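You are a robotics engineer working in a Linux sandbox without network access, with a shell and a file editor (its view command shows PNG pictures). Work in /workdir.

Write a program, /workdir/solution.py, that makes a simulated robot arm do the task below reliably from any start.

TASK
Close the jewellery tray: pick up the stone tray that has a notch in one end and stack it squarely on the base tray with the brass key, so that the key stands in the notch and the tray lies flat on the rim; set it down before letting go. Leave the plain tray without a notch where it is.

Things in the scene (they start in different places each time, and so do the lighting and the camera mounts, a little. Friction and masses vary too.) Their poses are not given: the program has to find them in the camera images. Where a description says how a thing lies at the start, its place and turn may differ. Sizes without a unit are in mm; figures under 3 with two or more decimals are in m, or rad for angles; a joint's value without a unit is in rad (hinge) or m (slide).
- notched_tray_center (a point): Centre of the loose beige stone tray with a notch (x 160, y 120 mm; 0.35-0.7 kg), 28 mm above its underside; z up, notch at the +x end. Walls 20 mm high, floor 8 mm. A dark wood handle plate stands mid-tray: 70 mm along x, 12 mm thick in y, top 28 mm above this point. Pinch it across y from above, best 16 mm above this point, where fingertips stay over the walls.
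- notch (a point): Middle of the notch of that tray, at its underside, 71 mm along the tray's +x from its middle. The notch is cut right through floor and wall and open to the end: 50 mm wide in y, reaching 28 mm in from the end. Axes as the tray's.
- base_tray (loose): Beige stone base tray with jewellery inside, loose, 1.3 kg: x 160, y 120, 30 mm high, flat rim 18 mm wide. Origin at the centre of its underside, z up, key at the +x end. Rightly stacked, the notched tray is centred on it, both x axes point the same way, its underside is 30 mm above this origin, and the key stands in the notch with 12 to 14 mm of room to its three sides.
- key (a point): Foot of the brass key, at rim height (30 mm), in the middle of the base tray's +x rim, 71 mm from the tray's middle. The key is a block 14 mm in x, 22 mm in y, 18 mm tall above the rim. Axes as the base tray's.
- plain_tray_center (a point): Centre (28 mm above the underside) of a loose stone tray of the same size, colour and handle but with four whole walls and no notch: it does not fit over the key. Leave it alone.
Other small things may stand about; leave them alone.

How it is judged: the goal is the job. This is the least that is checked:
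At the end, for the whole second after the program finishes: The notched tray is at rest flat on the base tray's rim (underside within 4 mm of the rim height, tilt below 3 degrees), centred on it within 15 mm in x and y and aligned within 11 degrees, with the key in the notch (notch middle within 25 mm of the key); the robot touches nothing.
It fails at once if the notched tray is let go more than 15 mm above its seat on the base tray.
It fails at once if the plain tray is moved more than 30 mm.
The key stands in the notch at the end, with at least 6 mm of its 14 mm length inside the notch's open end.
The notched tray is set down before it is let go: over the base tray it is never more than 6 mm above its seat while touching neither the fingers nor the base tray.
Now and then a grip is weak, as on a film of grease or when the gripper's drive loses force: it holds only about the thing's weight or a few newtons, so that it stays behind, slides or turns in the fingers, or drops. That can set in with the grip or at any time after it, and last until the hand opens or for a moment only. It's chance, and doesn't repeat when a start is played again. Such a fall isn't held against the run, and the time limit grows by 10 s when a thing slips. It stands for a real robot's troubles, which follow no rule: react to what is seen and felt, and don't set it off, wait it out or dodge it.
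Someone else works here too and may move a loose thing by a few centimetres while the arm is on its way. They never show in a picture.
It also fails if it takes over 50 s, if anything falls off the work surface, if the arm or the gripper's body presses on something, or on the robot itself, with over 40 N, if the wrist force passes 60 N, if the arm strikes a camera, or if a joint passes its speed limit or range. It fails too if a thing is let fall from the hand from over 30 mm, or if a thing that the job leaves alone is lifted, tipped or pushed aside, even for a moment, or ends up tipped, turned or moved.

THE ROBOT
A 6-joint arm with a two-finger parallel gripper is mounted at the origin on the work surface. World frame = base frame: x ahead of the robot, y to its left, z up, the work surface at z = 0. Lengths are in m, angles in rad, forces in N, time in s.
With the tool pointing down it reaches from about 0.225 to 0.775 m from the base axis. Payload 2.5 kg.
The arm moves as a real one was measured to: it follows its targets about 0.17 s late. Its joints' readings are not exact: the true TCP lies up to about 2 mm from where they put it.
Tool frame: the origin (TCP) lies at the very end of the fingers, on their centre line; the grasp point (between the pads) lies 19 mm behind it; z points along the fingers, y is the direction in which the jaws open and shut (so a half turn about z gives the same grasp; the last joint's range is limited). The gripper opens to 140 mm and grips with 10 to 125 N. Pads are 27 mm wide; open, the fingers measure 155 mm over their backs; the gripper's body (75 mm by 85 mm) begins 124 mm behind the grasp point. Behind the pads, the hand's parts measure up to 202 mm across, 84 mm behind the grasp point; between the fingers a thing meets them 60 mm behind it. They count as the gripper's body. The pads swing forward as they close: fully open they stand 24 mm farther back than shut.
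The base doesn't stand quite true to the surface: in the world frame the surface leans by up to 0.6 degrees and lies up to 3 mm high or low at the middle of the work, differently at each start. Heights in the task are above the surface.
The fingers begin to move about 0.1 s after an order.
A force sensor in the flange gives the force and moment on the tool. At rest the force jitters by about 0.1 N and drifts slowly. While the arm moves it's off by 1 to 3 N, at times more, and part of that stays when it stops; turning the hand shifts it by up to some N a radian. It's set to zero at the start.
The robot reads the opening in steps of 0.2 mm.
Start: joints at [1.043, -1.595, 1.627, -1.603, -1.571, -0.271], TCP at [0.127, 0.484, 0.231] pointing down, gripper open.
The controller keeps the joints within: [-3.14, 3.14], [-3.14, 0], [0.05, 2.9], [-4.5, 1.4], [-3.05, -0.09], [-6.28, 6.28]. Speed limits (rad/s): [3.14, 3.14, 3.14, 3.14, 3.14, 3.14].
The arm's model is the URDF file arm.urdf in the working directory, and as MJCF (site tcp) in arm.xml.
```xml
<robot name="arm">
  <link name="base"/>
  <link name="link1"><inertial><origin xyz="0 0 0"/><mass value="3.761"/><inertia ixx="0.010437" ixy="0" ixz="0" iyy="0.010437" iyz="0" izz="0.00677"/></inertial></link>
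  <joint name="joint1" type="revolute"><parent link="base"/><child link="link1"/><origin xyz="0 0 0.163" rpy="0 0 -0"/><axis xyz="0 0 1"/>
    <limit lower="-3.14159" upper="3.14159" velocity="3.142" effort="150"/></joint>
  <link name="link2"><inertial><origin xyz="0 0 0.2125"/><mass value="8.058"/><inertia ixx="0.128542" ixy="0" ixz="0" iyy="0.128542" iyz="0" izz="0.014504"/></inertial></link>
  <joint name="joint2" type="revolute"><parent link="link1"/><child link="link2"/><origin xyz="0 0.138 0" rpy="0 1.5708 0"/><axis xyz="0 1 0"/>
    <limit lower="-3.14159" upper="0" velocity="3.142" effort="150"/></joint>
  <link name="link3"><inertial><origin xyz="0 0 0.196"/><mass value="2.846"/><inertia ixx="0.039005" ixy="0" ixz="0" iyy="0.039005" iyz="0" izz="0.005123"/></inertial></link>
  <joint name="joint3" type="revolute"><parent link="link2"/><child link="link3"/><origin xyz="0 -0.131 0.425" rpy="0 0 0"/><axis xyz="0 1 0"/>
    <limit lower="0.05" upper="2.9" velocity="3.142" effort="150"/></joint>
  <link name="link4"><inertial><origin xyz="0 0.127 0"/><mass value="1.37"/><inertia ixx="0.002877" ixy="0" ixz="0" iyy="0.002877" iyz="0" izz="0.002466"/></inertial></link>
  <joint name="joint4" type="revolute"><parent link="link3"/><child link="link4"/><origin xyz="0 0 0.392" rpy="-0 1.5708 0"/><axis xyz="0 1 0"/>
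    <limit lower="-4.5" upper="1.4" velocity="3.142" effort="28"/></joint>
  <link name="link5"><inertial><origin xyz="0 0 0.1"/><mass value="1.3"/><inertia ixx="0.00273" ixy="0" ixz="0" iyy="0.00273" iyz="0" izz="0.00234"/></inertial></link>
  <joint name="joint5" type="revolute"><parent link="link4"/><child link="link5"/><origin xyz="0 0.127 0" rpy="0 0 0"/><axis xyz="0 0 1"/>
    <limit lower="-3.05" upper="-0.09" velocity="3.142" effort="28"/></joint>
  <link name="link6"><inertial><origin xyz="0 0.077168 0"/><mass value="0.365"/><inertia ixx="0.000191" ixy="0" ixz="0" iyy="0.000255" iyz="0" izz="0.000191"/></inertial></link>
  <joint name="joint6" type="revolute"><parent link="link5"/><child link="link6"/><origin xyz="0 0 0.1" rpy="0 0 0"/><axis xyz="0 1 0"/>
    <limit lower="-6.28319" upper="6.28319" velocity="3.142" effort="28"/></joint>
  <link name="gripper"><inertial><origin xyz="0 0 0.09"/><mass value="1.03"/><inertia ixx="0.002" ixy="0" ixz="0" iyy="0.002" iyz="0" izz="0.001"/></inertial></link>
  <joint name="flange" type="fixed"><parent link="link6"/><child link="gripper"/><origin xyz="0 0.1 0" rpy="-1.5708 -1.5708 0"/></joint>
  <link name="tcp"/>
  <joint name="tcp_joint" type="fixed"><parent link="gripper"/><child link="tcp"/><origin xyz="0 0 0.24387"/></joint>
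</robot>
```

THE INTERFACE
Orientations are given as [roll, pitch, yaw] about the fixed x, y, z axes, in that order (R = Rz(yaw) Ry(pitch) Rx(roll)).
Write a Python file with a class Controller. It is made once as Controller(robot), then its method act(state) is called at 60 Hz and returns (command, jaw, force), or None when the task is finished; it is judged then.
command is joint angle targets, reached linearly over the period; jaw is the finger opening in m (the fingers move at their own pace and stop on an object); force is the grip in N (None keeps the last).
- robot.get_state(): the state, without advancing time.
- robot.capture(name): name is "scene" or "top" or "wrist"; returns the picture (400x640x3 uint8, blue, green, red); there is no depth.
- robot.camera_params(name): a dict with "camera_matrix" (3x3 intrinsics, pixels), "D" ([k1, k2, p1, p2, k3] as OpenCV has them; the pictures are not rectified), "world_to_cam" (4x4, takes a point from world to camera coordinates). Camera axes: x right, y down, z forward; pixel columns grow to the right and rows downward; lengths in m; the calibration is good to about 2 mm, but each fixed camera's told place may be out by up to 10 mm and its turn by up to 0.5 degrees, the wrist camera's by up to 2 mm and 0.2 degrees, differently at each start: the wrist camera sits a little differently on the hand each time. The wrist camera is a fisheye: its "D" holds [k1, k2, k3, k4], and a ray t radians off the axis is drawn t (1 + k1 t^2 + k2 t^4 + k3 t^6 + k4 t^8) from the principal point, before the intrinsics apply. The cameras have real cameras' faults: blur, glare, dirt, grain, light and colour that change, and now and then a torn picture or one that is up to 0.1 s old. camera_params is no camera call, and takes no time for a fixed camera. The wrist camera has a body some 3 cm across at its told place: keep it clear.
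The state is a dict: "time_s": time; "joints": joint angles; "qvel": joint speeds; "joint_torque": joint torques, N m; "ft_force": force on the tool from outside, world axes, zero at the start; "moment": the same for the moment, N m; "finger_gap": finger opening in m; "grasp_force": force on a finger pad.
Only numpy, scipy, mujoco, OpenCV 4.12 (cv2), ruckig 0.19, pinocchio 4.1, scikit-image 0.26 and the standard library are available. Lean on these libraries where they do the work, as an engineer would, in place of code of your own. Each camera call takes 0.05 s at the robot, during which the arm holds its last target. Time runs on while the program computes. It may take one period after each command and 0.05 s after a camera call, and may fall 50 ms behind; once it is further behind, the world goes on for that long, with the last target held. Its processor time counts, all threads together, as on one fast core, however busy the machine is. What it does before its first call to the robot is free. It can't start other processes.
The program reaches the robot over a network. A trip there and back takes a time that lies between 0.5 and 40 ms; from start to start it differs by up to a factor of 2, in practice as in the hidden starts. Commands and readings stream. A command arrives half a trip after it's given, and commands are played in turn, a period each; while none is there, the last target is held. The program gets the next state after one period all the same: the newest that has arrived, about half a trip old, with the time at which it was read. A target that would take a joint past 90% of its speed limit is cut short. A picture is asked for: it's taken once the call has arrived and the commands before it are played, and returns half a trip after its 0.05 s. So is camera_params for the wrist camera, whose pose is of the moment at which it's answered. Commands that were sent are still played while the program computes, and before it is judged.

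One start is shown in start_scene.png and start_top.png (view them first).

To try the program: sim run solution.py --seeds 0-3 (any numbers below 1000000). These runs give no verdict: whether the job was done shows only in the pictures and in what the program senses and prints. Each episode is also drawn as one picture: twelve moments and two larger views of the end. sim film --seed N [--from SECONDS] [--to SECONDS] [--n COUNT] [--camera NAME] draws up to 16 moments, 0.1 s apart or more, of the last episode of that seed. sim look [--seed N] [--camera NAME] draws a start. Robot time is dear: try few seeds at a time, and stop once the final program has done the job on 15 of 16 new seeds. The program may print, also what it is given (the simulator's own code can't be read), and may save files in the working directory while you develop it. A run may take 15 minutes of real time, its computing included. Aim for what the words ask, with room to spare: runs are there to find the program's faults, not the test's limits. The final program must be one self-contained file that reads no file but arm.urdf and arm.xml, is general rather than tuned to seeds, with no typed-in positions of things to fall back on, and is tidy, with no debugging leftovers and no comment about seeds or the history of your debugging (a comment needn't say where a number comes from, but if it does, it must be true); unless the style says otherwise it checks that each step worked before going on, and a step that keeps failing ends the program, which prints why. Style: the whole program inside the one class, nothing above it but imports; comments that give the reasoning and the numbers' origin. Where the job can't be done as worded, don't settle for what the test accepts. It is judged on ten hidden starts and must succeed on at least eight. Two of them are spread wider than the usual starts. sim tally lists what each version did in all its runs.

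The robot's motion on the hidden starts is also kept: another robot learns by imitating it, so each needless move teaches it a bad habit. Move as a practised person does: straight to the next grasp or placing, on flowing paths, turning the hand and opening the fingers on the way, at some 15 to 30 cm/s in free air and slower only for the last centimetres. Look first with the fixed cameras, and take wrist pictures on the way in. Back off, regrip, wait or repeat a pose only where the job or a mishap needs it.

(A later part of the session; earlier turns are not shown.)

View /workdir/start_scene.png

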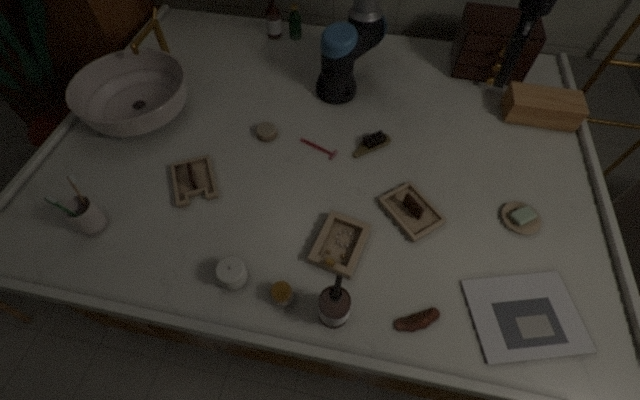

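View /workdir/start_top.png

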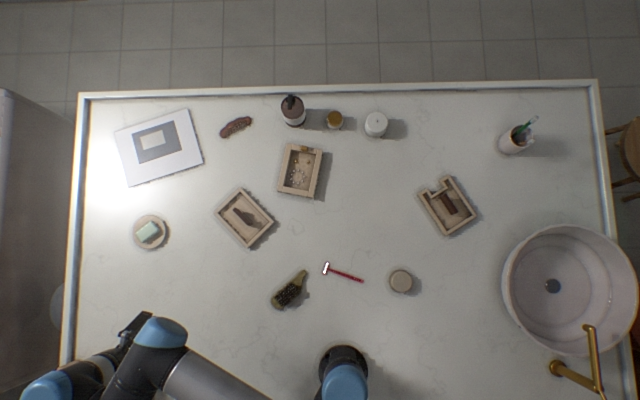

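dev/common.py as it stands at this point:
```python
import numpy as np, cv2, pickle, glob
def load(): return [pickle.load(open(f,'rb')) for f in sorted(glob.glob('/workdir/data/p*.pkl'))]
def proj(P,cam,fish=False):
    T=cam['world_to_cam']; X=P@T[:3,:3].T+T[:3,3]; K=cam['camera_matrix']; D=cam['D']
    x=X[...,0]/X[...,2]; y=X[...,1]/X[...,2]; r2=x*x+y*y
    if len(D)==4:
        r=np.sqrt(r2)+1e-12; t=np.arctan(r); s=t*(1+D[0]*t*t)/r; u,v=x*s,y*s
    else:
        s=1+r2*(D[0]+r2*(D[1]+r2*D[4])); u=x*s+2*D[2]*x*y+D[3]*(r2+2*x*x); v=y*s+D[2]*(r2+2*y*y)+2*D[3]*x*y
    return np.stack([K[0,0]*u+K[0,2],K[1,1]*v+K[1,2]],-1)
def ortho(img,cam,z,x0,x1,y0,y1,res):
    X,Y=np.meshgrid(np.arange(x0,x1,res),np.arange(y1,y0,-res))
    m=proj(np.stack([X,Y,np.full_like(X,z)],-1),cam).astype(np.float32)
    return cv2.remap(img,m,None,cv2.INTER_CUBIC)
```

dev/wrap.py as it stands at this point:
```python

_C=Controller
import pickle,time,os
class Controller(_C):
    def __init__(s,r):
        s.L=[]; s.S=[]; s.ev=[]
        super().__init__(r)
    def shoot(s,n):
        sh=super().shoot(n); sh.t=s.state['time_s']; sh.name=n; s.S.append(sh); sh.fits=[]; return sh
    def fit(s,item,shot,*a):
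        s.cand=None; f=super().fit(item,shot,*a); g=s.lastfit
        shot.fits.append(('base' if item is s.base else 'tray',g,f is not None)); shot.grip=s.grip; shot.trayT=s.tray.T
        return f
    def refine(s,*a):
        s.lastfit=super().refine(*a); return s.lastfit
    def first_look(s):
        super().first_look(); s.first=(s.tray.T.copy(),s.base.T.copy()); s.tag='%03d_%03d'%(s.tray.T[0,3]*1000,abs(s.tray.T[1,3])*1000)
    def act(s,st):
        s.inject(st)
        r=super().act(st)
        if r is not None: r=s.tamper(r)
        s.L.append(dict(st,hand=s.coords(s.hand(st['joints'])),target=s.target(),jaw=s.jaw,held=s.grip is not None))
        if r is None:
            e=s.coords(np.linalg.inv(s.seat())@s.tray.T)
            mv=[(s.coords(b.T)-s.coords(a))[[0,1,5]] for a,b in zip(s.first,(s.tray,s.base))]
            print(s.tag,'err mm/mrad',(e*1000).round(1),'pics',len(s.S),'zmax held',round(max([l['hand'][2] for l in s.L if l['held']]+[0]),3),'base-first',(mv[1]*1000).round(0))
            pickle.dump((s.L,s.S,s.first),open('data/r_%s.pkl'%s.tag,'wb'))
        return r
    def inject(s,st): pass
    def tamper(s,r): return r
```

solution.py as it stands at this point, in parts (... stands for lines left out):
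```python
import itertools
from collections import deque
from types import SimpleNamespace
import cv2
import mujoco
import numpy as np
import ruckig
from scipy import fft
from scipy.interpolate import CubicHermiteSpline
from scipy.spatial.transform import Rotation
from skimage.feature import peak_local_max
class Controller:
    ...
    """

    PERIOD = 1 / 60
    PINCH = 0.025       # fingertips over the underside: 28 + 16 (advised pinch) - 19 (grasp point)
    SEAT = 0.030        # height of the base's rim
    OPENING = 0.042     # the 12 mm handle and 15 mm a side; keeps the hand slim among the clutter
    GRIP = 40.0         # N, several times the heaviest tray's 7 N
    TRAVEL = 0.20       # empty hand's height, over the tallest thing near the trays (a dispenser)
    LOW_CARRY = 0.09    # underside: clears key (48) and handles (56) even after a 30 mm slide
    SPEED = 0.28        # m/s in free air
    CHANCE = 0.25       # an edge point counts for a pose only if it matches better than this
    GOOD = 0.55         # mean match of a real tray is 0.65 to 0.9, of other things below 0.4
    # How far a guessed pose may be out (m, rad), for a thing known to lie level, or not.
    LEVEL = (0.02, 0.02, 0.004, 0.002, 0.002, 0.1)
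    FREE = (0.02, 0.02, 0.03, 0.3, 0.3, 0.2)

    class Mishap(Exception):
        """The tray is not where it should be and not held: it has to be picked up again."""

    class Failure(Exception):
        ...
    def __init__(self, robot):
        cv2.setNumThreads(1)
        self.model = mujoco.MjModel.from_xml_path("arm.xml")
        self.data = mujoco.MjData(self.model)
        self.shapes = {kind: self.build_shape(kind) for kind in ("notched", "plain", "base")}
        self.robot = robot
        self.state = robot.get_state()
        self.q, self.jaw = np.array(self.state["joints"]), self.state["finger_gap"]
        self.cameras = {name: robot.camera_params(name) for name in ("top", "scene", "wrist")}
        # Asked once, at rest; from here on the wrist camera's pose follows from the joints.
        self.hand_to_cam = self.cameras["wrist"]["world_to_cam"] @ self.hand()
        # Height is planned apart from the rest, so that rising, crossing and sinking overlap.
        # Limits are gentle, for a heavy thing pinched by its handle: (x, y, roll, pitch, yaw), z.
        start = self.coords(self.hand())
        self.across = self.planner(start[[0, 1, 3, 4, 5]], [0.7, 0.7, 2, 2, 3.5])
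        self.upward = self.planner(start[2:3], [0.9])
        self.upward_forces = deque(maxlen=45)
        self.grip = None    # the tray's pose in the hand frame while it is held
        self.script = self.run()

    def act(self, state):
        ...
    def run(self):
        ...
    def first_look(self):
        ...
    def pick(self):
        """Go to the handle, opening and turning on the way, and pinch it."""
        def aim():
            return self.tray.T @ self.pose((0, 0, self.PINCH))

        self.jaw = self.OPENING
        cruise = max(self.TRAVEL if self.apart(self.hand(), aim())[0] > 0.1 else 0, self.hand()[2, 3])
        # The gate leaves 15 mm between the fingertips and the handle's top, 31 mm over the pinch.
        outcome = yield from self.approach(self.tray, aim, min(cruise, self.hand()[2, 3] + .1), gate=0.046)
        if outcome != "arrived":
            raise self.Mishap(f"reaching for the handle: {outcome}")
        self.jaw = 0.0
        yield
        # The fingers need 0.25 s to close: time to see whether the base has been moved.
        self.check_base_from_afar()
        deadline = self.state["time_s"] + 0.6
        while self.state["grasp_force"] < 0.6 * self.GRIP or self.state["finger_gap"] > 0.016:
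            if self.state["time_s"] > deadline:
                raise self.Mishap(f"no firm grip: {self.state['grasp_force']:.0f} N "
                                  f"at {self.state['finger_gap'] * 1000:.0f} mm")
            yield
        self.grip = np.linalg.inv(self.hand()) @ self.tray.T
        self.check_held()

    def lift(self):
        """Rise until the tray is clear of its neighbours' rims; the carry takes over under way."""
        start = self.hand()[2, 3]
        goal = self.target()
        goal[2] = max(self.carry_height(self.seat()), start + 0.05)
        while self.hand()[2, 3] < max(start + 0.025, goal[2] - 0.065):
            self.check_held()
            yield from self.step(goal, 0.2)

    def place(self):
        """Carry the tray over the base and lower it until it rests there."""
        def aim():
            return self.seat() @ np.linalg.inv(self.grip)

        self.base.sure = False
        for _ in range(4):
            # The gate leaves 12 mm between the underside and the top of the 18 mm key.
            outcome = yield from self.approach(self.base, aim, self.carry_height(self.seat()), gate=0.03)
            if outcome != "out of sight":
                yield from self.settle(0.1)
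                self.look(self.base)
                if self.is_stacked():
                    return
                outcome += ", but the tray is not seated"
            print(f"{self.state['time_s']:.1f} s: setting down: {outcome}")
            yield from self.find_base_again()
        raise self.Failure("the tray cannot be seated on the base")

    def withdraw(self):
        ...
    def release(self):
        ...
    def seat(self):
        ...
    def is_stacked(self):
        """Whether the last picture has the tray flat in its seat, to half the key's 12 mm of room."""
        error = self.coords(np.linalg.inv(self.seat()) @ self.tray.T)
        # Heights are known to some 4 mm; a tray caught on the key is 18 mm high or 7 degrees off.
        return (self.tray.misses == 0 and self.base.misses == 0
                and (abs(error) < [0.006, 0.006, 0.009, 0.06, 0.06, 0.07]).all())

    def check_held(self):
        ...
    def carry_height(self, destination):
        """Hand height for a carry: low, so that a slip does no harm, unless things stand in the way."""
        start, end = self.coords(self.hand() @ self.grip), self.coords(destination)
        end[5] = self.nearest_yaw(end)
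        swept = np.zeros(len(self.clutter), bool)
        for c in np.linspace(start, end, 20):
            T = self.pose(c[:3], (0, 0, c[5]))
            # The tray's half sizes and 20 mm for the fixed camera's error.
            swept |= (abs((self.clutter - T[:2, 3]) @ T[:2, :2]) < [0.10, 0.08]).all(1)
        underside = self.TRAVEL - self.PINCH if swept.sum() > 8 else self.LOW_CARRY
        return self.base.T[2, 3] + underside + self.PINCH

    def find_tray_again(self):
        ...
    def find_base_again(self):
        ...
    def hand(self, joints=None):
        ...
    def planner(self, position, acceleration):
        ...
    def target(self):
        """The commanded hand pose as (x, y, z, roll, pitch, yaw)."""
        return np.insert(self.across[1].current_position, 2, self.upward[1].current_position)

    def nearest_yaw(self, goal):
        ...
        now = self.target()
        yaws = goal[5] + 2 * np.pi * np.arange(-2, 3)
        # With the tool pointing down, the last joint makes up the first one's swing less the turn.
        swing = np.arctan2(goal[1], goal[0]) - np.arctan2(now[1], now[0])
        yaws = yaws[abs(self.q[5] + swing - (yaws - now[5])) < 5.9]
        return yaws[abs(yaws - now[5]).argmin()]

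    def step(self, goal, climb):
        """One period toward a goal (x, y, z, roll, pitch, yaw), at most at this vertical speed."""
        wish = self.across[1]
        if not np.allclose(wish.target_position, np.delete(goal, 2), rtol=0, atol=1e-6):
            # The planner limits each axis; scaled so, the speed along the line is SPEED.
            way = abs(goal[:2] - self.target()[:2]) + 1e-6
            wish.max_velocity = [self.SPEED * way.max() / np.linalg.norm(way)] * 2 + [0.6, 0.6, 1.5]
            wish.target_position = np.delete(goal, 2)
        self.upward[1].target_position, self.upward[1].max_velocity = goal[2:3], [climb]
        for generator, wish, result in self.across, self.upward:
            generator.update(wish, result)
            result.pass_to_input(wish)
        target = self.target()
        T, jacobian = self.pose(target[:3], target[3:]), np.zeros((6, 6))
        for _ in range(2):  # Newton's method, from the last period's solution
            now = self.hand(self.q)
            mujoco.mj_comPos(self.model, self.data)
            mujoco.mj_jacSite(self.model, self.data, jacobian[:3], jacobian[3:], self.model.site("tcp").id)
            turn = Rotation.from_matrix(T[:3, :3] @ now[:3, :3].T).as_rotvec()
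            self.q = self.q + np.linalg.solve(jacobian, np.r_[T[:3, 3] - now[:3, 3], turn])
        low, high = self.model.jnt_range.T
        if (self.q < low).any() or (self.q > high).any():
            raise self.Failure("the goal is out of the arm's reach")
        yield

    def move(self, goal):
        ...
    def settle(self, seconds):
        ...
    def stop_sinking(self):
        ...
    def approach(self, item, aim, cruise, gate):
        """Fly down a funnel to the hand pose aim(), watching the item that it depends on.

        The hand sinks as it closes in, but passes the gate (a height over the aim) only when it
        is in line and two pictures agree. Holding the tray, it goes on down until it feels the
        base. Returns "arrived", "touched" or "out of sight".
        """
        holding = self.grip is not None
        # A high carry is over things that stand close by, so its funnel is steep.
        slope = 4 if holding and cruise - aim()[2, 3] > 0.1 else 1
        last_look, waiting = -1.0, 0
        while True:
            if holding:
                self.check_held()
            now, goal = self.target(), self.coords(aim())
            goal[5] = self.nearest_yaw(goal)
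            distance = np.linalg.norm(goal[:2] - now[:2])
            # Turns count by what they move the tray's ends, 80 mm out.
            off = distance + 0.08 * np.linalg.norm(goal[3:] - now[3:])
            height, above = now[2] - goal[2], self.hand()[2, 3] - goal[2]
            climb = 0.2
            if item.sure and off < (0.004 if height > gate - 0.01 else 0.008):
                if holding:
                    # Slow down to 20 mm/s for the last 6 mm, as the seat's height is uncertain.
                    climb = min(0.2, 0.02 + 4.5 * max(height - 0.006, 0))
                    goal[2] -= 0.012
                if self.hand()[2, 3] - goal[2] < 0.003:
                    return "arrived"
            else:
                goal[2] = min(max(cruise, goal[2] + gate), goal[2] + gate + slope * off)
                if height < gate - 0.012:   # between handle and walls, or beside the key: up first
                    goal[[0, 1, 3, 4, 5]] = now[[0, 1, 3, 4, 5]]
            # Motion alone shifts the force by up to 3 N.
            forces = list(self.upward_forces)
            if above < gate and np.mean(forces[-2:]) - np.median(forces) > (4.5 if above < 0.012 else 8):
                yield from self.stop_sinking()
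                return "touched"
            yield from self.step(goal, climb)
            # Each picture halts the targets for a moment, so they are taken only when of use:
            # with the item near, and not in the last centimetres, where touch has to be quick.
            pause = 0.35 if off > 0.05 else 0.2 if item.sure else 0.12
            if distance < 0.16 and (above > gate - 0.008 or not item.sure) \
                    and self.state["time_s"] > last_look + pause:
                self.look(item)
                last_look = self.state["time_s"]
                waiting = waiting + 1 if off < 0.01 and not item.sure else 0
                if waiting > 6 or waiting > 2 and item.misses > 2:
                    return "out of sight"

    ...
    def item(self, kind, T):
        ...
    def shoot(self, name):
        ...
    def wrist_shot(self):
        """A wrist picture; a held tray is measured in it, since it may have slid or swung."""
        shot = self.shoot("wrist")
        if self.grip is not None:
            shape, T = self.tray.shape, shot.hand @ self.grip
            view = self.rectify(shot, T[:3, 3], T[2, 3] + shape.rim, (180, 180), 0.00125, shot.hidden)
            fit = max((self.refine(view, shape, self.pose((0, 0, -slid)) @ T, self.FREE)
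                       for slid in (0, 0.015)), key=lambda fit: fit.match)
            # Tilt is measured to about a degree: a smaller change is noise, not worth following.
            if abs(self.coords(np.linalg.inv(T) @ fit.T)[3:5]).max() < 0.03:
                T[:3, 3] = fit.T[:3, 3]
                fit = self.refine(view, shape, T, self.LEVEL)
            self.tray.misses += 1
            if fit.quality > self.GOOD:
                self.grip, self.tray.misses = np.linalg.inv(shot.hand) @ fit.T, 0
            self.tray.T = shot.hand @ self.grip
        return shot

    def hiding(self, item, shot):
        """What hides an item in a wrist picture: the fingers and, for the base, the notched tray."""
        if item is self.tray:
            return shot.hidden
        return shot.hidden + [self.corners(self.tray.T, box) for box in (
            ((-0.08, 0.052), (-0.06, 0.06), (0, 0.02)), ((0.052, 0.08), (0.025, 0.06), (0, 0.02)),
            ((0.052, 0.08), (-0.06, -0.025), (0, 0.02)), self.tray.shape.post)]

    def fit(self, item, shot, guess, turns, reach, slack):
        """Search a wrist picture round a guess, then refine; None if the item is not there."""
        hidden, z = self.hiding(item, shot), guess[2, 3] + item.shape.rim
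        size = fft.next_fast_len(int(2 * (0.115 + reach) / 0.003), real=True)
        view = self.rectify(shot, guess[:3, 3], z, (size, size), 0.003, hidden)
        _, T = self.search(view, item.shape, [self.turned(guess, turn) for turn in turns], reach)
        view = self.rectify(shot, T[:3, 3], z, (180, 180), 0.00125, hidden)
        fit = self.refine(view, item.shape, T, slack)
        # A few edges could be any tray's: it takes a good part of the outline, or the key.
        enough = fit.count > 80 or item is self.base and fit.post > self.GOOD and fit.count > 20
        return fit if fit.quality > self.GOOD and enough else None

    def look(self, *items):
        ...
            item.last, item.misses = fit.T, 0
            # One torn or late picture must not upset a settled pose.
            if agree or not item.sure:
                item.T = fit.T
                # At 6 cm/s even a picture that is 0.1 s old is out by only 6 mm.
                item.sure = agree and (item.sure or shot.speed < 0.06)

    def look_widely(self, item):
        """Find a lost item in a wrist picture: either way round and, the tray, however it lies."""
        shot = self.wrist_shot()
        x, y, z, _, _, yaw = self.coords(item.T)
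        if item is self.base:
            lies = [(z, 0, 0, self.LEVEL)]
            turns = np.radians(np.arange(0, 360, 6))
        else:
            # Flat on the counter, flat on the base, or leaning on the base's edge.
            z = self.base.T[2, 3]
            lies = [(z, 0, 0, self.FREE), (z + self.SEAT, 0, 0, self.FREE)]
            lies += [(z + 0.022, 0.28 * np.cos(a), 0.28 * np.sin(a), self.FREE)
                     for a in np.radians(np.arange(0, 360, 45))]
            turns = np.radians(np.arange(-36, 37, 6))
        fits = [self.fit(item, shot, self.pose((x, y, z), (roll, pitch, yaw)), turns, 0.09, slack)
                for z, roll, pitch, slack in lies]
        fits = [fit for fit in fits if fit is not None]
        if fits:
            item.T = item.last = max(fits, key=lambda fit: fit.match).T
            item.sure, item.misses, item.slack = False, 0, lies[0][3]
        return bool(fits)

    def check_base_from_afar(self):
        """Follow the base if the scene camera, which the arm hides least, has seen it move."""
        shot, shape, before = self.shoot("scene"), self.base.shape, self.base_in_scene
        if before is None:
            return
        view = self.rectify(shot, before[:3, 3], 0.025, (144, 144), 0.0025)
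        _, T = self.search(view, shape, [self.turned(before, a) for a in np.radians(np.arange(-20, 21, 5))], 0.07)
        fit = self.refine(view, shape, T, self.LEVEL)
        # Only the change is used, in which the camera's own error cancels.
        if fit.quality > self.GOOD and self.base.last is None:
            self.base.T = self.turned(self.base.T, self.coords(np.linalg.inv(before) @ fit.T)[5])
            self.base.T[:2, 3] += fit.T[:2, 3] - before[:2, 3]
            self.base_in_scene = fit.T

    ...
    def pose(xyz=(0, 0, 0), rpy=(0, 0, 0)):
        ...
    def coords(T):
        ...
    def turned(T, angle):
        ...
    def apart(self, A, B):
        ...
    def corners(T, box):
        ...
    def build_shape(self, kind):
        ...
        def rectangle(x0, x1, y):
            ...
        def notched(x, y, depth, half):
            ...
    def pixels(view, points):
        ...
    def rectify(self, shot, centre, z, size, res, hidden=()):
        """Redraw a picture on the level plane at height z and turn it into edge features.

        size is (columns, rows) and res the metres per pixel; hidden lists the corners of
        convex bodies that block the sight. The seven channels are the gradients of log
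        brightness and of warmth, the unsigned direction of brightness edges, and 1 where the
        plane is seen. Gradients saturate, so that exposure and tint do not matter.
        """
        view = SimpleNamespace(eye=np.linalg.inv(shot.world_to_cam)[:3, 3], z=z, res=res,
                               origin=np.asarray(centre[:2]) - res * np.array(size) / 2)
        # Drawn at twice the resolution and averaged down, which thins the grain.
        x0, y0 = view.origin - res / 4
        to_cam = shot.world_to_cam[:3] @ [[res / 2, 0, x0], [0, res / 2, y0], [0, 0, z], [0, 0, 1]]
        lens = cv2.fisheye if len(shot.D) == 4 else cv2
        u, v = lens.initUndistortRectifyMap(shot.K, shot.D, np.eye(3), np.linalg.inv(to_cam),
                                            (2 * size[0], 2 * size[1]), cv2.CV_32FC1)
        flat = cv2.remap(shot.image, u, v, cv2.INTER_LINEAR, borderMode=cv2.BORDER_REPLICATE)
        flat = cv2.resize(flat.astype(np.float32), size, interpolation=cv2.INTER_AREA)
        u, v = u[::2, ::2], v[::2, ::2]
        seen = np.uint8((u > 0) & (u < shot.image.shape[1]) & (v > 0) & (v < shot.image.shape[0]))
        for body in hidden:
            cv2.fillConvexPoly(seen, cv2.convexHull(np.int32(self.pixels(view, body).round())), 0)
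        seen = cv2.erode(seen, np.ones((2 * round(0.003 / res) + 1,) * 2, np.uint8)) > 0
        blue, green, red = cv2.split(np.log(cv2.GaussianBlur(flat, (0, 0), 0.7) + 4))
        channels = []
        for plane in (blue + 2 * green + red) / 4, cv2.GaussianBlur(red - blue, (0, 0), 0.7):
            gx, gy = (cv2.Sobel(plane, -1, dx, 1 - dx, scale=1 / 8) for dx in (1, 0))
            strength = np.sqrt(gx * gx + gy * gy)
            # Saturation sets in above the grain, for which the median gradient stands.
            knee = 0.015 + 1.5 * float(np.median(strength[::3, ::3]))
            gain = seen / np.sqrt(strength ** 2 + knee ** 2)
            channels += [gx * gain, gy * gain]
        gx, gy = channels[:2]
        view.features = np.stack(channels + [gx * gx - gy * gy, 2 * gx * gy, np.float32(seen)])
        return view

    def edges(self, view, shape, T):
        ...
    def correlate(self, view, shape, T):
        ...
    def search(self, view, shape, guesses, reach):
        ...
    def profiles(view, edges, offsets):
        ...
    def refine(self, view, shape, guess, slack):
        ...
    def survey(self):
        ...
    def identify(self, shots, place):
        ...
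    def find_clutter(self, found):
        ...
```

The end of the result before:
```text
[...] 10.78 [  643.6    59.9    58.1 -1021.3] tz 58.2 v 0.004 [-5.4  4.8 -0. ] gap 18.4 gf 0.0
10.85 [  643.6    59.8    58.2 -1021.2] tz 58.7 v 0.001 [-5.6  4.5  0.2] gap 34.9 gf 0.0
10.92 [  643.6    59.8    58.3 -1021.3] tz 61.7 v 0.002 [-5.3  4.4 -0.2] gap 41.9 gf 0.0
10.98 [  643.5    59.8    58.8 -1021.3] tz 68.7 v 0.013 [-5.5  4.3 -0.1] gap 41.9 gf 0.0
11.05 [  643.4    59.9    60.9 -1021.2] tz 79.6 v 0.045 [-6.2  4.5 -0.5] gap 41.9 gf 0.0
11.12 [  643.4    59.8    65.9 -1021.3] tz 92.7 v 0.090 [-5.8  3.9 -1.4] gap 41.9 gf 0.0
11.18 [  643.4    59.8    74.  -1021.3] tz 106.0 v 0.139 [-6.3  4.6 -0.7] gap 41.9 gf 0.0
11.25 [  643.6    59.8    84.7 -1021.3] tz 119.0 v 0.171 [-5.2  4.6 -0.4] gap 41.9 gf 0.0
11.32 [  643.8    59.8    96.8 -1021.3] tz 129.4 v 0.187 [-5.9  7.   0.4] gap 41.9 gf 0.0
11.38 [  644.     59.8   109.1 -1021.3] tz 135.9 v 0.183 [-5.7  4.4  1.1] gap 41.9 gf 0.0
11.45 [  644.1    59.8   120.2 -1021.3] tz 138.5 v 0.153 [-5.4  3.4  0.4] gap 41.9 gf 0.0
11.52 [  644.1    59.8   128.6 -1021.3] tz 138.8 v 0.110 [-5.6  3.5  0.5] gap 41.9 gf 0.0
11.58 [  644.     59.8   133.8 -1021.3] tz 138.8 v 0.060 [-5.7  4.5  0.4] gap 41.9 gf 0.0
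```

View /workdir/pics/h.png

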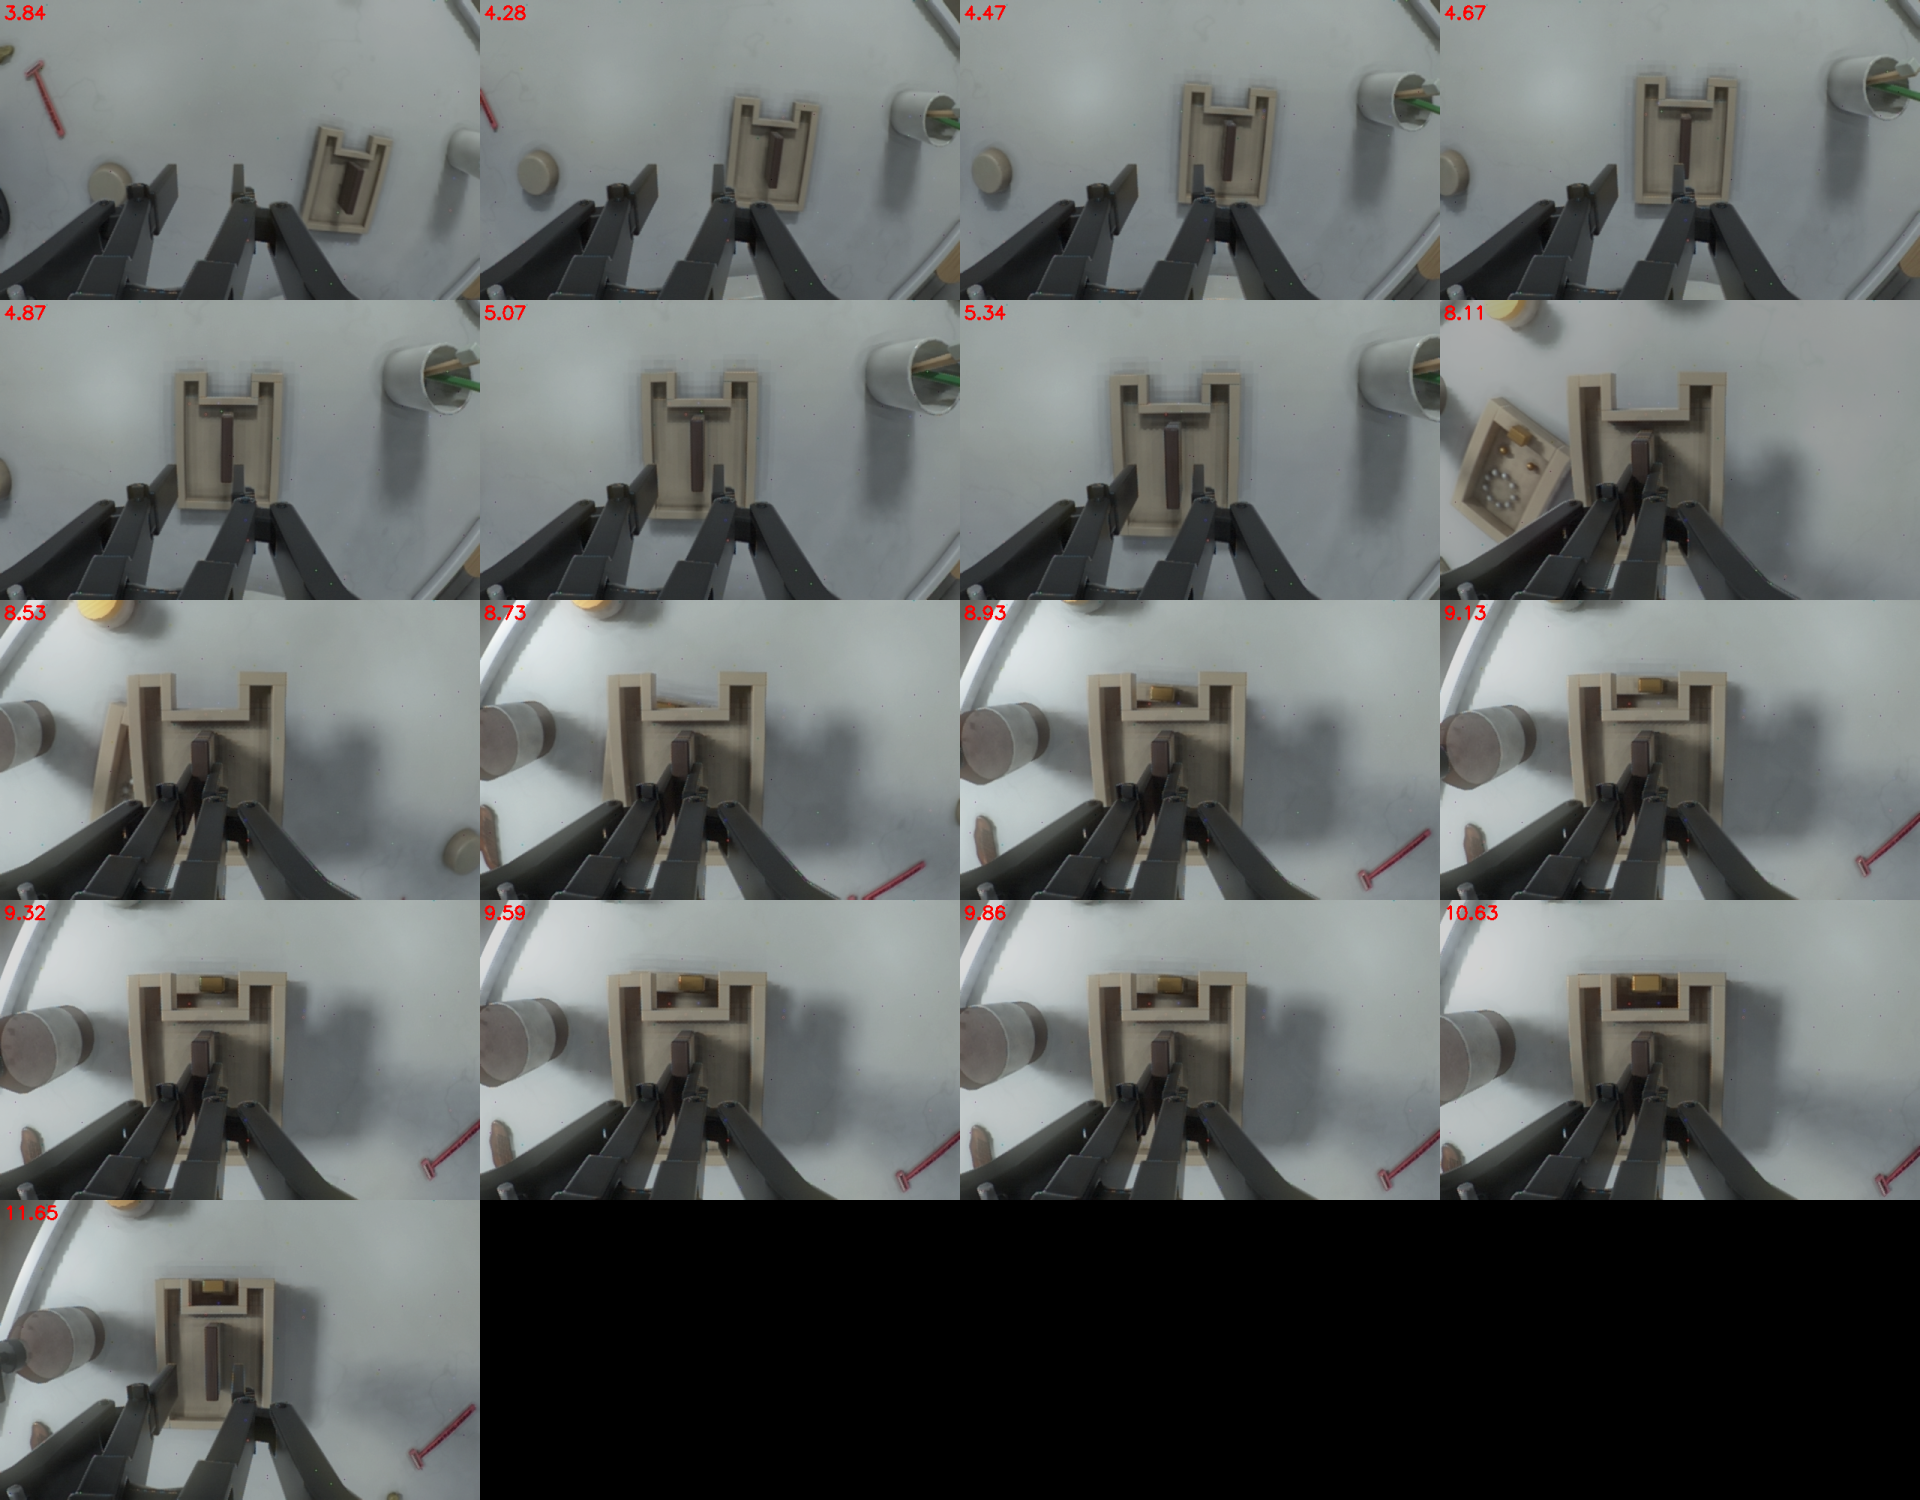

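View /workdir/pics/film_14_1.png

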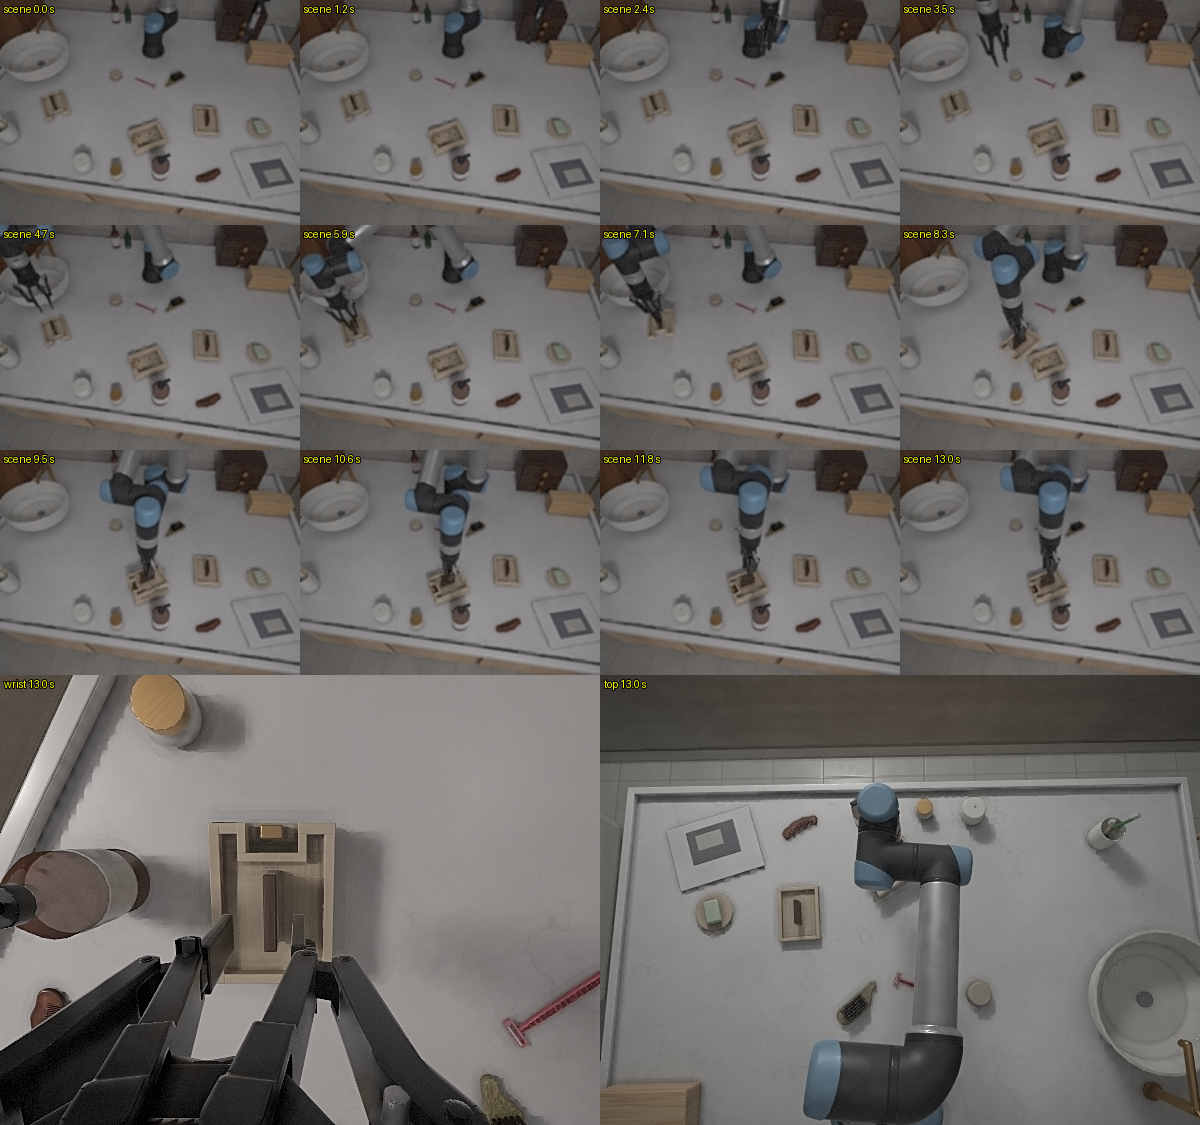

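```bash
cd /workdir; cat > dev/ed.py <<'E'
s=open('/workdir/solution.py').read()
def rep(a,b):
    global s
    assert s.count(a)==1,(s.count(a),a)
    s=s.replace(a,b)
def between(a,b,new):
    global s
    i=s.index(a); j=s.index(b,i); s=s[:i]+new+s[j:]
def save(): open('/workdir/solution.py','w').write(s)
E
cd dev; python3 - <<'E'
from ed import *
rep("""    TRAVEL = 0.20       # empty hand's height, over the tallest thing near the trays (a dispenser)
""","""    HIGH_CARRY = 0.19   # underside: clears the tallest thing near the trays, a 17 cm dispenser
""")
rep("""    # How far a guessed pose may be out (m, rad), for a thing known to lie level, or not.
""","""    # How far a guessed pose may be out (m, rad): for a tray that has not moved, one that has
    # moved but lies level, and one that may lie anyhow.
    STILL = (0.02, 0.02, 0.004, 0.002, 0.002, 0.01)
""")
between("""        cruise = max(self.TRAVEL""","""        if outcome != "arrived":""","""        # The gate leaves 15 mm between the fingertips and the handle's top, 31 mm over the pinch.
        outcome = yield from self.approach(self.tray, aim, cruise=self.hand()[2, 3], gate=0.046)
""")
rep("""        self.check_base_from_afar()
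""","""        if self.base.last is None:
            self.check_base_from_afar()
            self.base.T[2, 3] = self.tray.T[2, 3]   # the best guess so far of the counter's height
""")
rep("""        if fit.quality > self.GOOD and self.base.last is None:""","""        if fit.quality > self.GOOD:""")
between("    def lift(self)","    def place(self)",'''    def lift(self):
        """Start upward; the carry joins in when the rise is far enough along to clear the rest."""
        goal = self.target()
        start, goal[2] = goal[2], max(self.carry_height(self.seat()), goal[2] + 0.05)
        # The last 50 mm of the rise take no longer than the first 15 mm across.
        while self.target()[2] < max(start + 0.02, goal[2] - 0.06):
            self.check_held()
            yield from self.step(goal)

''')
rep("self.TRAVEL - self.PINCH if","self.HIGH_CARRY if")
rep("0.006, 0.006, 0.009, 0.06, 0.06, 0.07","0.006, 0.006, 0.01, 0.07, 0.07, 0.07")
rep("""            climb = 0.2
""","")
between("""                if holding:
                    # Slow down""","""            else:
                goal[2] = min(max(cruise""","""                # The seat's height is uncertain, so the hand feels for it from 8 mm above to 12 mm
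                # below; a goal kept 1 mm ahead makes the planner creep, at some 20 mm/s.
                floor = goal[2] - 0.012 * holding
                if holding:
                    goal[2] = np.clip(now[2] - 0.001, floor, goal[2] + 0.008)
                if now[2] < floor + 0.001 and self.hand()[2, 3] < floor + 0.006:
                    return "arrived"
""")
rep("self.step(goal, climb)\n","self.step(goal)\n")
rep("def step(self, goal, climb)","def step(self, goal)")
rep("roll, pitch, yaw), at most at this vertical speed.","roll, pitch, yaw).")
rep("self.upward[1].target_position, self.upward[1].max_velocity = goal[2:3], [climb]","self.upward[1].target_position = goal[2:3]")
rep("        self.upward_forces = deque","        self.upward[1].max_velocity = [0.2]\n        self.upward_forces = deque")
rep("pause = 0.35 if off > 0.05 else 0.2 if item.sure else 0.12","pause = 0.4 if off > 0.05 else 0.28 if item.sure or height > gate + 0.03 else 0.15")
between("            fit = max((self.refine(view, shape, self.pose","            self.tray.misses += 1","""            fit = self.refine(view, shape, T, self.LEVEL)
            slipped = max((self.refine(view, shape, self.pose((0, 0, -slid)) @ T, self.FREE)
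                           for slid in (0.005, 0.02)), key=lambda fit: fit.match)
            # A free fit's tilt is noisy by up to 2 degrees: it has to match clearly better.
            if slipped.match > 1.12 * fit.match:
                fit = slipped
""")
between("    def fit(self, item","    def look_widely",'''    def fit(self, item, shot, guesses):
        """The best fit of an item in a wrist picture, or None if it is not there.

        A guess is (pose, turns to try, reach, slack). A later guess has to match clearly better
        than an earlier one, since the little that shows through the notch fits many poses.
        """
        hidden, best = self.hiding(item, shot), None
        size = fft.next_fast_len(int(2 * (0.115 + guesses[-1][2]) / 0.003), real=True)
        T = guesses[0][0]
        coarse = self.rectify(shot, T[:3, 3], T[2, 3] + item.shape.rim, (size, size), 0.003, hidden)
        for guess, turns, reach, slack in guesses:
            _, T = self.search(coarse, item.shape, [self.turned(guess, turn) for turn in turns], reach)
            view = self.rectify(shot, T[:3, 3], coarse.z, (180, 180), 0.00125, hidden)
            fit = self.refine(view, item.shape, T, slack)
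            # A few edges could be any tray's: it takes a good part of the outline, or the key.
            enough = fit.count > 80 or item is self.base and fit.post > self.GOOD and fit.count > 20
            if enough and fit.quality > self.GOOD and (best is None or fit.match > 1.1 * best.match + 4):
                best = fit
        return best

    def look(self, *items):
        """Update items from one wrist picture, allowing for a shove of up to 6 cm and 20 degrees."""
        shot = self.wrist_shot()
        for item in items:
            fit = self.fit(item, shot, [(item.T, [0], 0.02, self.STILL),
                                        (item.T, np.radians(np.arange(-20, 21, 5)), 0.06, item.slack)])
            if fit is None:
                item.misses += 1
                item.sure &= item.misses < 2
                continue
            agree = item.last is not None and np.less(self.apart(fit.T, item.last), (0.004, 0.04)).all()
            item.last, item.misses = fit.T, 0
            # One torn or late picture must not upset a settled pose.
            if agree or not item.sure:
                item.T = fit.T
                # At 6 cm/s even a picture that is 0.1 s old is out by only 6 mm.
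                item.sure = agree and (item.sure or shot.speed < 0.06)

''')
rep("""        fits = [self.fit(item, shot, self.pose((x, y, z), (roll, pitch, yaw)), turns, 0.09, slack)
""","""        fits = [self.fit(item, shot, [(self.pose((x, y, z), (roll, pitch, yaw)), turns, 0.09, slack)])
""")
import ed,re
ed.s=re.sub(r"(self\.step\(.*), 0\.2\)",r"\1)",ed.s)
save()
w=open('wrap.py').read().replace("g=s.lastfit","g=f or s.lastfit"); open('wrap.py','w').write(w)
E
cat > t4.py <<'E'
from common import *
import sys,os,time; sys.path.insert(0,'/workdir'); os.chdir('/workdir')
np.set_printoptions(suppress=True,linewidth=200,precision=1)
from solution import Controller
d=load()[0]
class R:
    def get_state(s): return d['state']
    def camera_params(s,n): return d[n+'_p']
c=Controller(R())
L,S,first=pickle.load(open('data/r_%s.pkl'%sys.argv[1],'rb'))
c.tray,c.base=c.item('notched',first[0]),c.item('base',first[1])
for s in S:
    if getattr(s,'grip',None) is None: continue
    if c.grip is None: c.grip=s.grip; g0=s.grip
    c.shoot=lambda n:s
    t=time.process_time(); c.look(c.base); t=time.process_time()-t
    T=s.hand@c.grip; sh=c.tray.shape; v=c.rectify(s,T[:3,3],T[2,3]+.02,(180,180),.00125,s.hidden)
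    piv=lambda a:T@c.pose((0,0,.044))@c.pose(rpy=(0,a,0))@c.pose((0,0,-.044))
    m=[c.refine(v,sh,piv(a),c.LEVEL).match for a in(0,.05,.1,-.05,-.1,.2)]; f=[c.refine(v,sh,piv(a),c.FREE) for a in (0,.1,.2,-.2)]
    print('%.2f %.3f'%(s.t,t),c.coords(c.grip)*1000,c.coords(c.base.T)*1000,c.base.sure,np.array(m),[(round(x.match),round(c.coords(np.linalg.inv(T)@x.T)[4]*1000)) for x in f])
E
OMP_NUM_THREADS=1 python3 t4.py 527_439
```

```text
8.11 0.092 [ -0.7   2.4 -26.8   0.2   0.   -2.6] [  648.     61.8     0.3     0.1     0.1 -1036.5] False [83.1 83.9 87.1 74.7 73.  83.6] [(83, 31), (79, 33), (83, 39), (80, 19)]
8.53 0.090 [ -0.6   2.6 -26.6   0.3   0.   -4.5] [  648.     61.8     0.3     0.1     0.1 -1036.5] False [78.1 78.4 82.  70.  68.3 78.4] [(75, 34), (75, 31), (75, 29), (75, 22)]
8.73 0.090 [ -0.2   2.5 -26.8   0.3   0.   -3.5] [  648.     61.8     0.3     0.1     0.1 -1036.5] False [90.2 89.9 83.8 83.5 81.5 81.8] [(87, 8), (88, 27), (87, 27), (88, -10)]
8.93 0.083 [ -0.1   2.5 -26.9   0.4   0.   -1. ] [  646.9    62.     -0.4     0.1     0.1 -1036.8] False [92.8 93.4 85.5 83.7 82.1 81.5] [(94, 29), (94, 35), (94, 42), (94, 15)]
9.13 0.086 [ -0.2   2.4 -26.9   0.4   0.1   0.1] [  646.5    61.3    -0.5     0.1     0.2 -1037.5] True [89.6 89.8 83.  80.8 79.8 80.7] [(92, 40), (92, 44), (92, 46), (92, 28)]
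9.32 0.082 [ -0.1   2.3 -26.9   0.4   0.1   1.1] [  644.7    60.3    -0.6     0.1     0.2 -1037.8] True [88.7 88.7 81.9 80.7 78.8 79.6] [(92, 36), (92, 40), (92, 47), (91, 19)]
9.59 0.088 [  0.    2.4 -26.8   0.4   0.1  -1.7] [  647.3    61.2    -0.9     0.1     0.2 -1037.9] True [88.5 89.9 83.5 80.9 78.4 79.6] [(93, 26), (93, 37), (93, 43), (92, 11)]
9.86 0.081 [ -0.    2.3 -27.    0.5   0.2   1.2] [  646.5    61.5    -1.2     0.1     0.2 -1038.6] True [89.4 89.2 82.9 81.4 79.3 81.4] [(93, 35), (92, 43), (92, 45), (93, 20)]
10.63 0.089 [ -0.4   2.4 -27.    0.5   0.2   1.2] [  646.7    61.     -1.1     0.1     0.2 -1039.1] True [84.2 86.  80.  77.2 77.2 79.3] [(89, 47), (89, 51), (90, 61), (89, 37)]
```

```bash
cd /workdir/dev; python3 - <<'E'
from ed import *
between("        # Drawn at twice the resolution","        seen = np.uint8(","""        x0, y0 = view.origin
        to_cam = shot.world_to_cam[:3] @ [[res, 0, x0], [0, res, y0], [0, 0, z], [0, 0, 1]]
        lens = cv2.fisheye if len(shot.D) == 4 else cv2
        u, v = lens.initUndistortRectifyMap(shot.K, shot.D, np.eye(3), np.linalg.inv(to_cam),
                                            size, cv2.CV_32FC1)
        # Drawn at twice the resolution and averaged down, which thins the grain.
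        flat = cv2.remap(shot.image, *(cv2.resize(m, None, fx=2, fy=2) for m in (u, v)),
                         cv2.INTER_LINEAR, borderMode=cv2.BORDER_REPLICATE)
        flat = cv2.resize(flat.astype(np.float32), size, interpolation=cv2.INTER_AREA)
""")
between("            fit = self.refine(view, shape, T, self.LEVEL)\n            slipped","            self.tray.misses += 1","""            fit = max((self.refine(view, shape, self.pose((0, 0, -slid)) @ T, self.FREE)
                       for slid in (0, 0.015)), key=lambda fit: fit.match)
            # The fingers hide half the tray, and its tilt is measured only to 2 or 3 degrees:
            # a change of under 4.5 degrees is not followed, and does no harm when setting down.
            if abs(self.coords(np.linalg.inv(T) @ fit.T)[3:5]).max() < 0.08:
                T[:3, 3] = fit.T[:3, 3]
                fit = self.refine(view, shape, T, self.LEVEL)
""")
rep("""                best = fit
        return best""","""                best = fit
                if fit.count > 150 and fit.quality > 0.72:  # beyond doubt; spare the time
                    break
        return best""")
save()
E
OMP_NUM_THREADS=1 python3 t4.py 527_439 | cut -c1-120; cd ..;  cat solution.py dev/wrap.py > dev/logged.py; sim run dev/logged.py --seeds 2-7
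```

```text
8.11 0.058 [ -0.7   2.4 -26.6   0.2   0.   -2.5] [  648.     61.8     0.3     0.1     0.1 -1036.5] False [83.  83.8 87. 
8.53 0.051 [ -0.5   2.5 -27.    0.3   0.   -2.9] [  648.     61.8     0.3     0.1     0.1 -1036.5] False [77.  78.3 81.8
8.73 0.050 [ -0.1   2.5 -26.9   0.3   0.   -3. ] [  648.     61.8     0.3     0.1     0.1 -1036.5] False [90.2 89.3 83.9
8.93 0.051 [ -0.1   2.4 -26.9   0.3   0.1  -0.7] [  646.9    62.     -0.4     0.1     0.1 -1036.8] False [92.7 93.3 85.4
9.13 0.053 [ -0.2   2.4 -26.9   0.4   0.1   0.7] [  646.5    61.3    -0.5     0.1     0.2 -1037.5] True [89.6 89.8 83.  
9.32 0.051 [ -0.1   2.3 -27.    0.4   0.1   1.6] [  645.     60.4    -0.8     0.1     0.2 -1037.9] True [88.8 88.8 81.9 
9.59 0.054 [  0.    2.4 -26.8   0.4   0.2  -1.8] [  647.     61.4    -1.      0.1     0.2 -1037.9] True [88.5 89.9 83.5 
9.86 0.050 [ -0.    2.4 -26.8   0.5   0.2   0.6] [  646.6    61.5    -1.1     0.1     0.1 -1038.7] True [89.5 89.9 82.9 
10.63 0.049 [ -0.4   2.4 -27.    0.5   0.2   1.1] [  646.7    61.     -1.      0.1     0.2 -1039.2] True [84.2 85.5 80.2
seed 2: ran (12.48 s, 1.09 s of it while the program computed)
  peaks (forces smoothed over 0.04 s; joint_speed as a share of its limit): {'wrist_N': 7.94, 'joint_speed': 0.4}; upsets: ['notched_tray was moved 19 mm at 4.2 s']
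  printed:
    535_203 err mm/mrad [ 1.2 -0.4  1.7  0.  -0.1  3.3] pics 17 zmax held 0.112 base-first [-6. -5.  0.]
seed 3: ran (13.23 s, 1.31 s of it while the program computed)
  peaks (forces smoothed over 0.04 s; joint_speed as a share of its limit): {'wrist_N': 5.03, 'joint_speed': 0.54}; upsets: ['notched_tray was moved 25 mm at 4.1 s']
  printed:
    614_288 err mm/mrad [ 0.7 -0.4  0.7 -0.6 -0.4  0.6] pics 17 zmax held 0.111 base-first [ -6.   4. -17.]
seed 4: ran (13.49 s, 1.08 s of it while the program computed)
  peaks (forces smoothed over 0.04 s; joint_speed as a share of its limit): {'wrist_N': 12.19, 'joint_speed': 0.52}
  printed:
    601_311 err mm/mrad [-0.4 -0.9 -2.2  0.6  0.2  5.5] pics 16 zmax held 0.217 base-first [ 7. -1. -7.]
seed 5: ran (11.95 s, 1.62 s of it while the program computed)
  peaks (forces smoothed over 0.04 s; joint_speed as a share of its limit): {'wrist_N': 9.92, 'joint_speed': 0.56}
  printed:
    442_214 err mm/mrad [-0.4 -2.4 -3.1 -0.2  1.   4.3] pics 18 zmax held 0.115 base-first [-4.  1. -3.]
seed 6: ran (11.27 s, 0.95 s of it while the program computed)
  peaks (forces smoothed over 0.04 s; joint_speed as a share of its limit): {'wrist_N': 7.97, 'joint_speed': 0.42}
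  printed:
    670_215 err mm/mrad [-0.4 -1.7 -1.1 -0.  -0.6  3.5] pics 17 zmax held 0.119 base-first [ -2.   2. -15.]
seed 7: ran (12.99 s, 0.72 s of it while the program computed)
  peaks (forces smoothed over 0.04 s; joint_speed as a share of its limit): {'wrist_N': 5.62, 'joint_speed': 0.5}
  printed:
    477_368 err mm/mrad [ 0.2 -1.   4.6 -0.4 -0.6 -3.2] pics 17 zmax held 0.111 base-first [ 2.  0. -3.]
seed 2 drawn, picture: /workdir/pics/film_20_2.png
seed 3 drawn, picture: /workdir/pics/film_20_3.png
seed 4 drawn, picture: /workdir/pics/film_20_4.png
seed 5 drawn, picture: /workdir/pics/film_20_5.png
seed 6 drawn, picture: /workdir/pics/film_20_6.png
seed 7 drawn, picture: /workdir/pics/film_20_7.png
6 run
```

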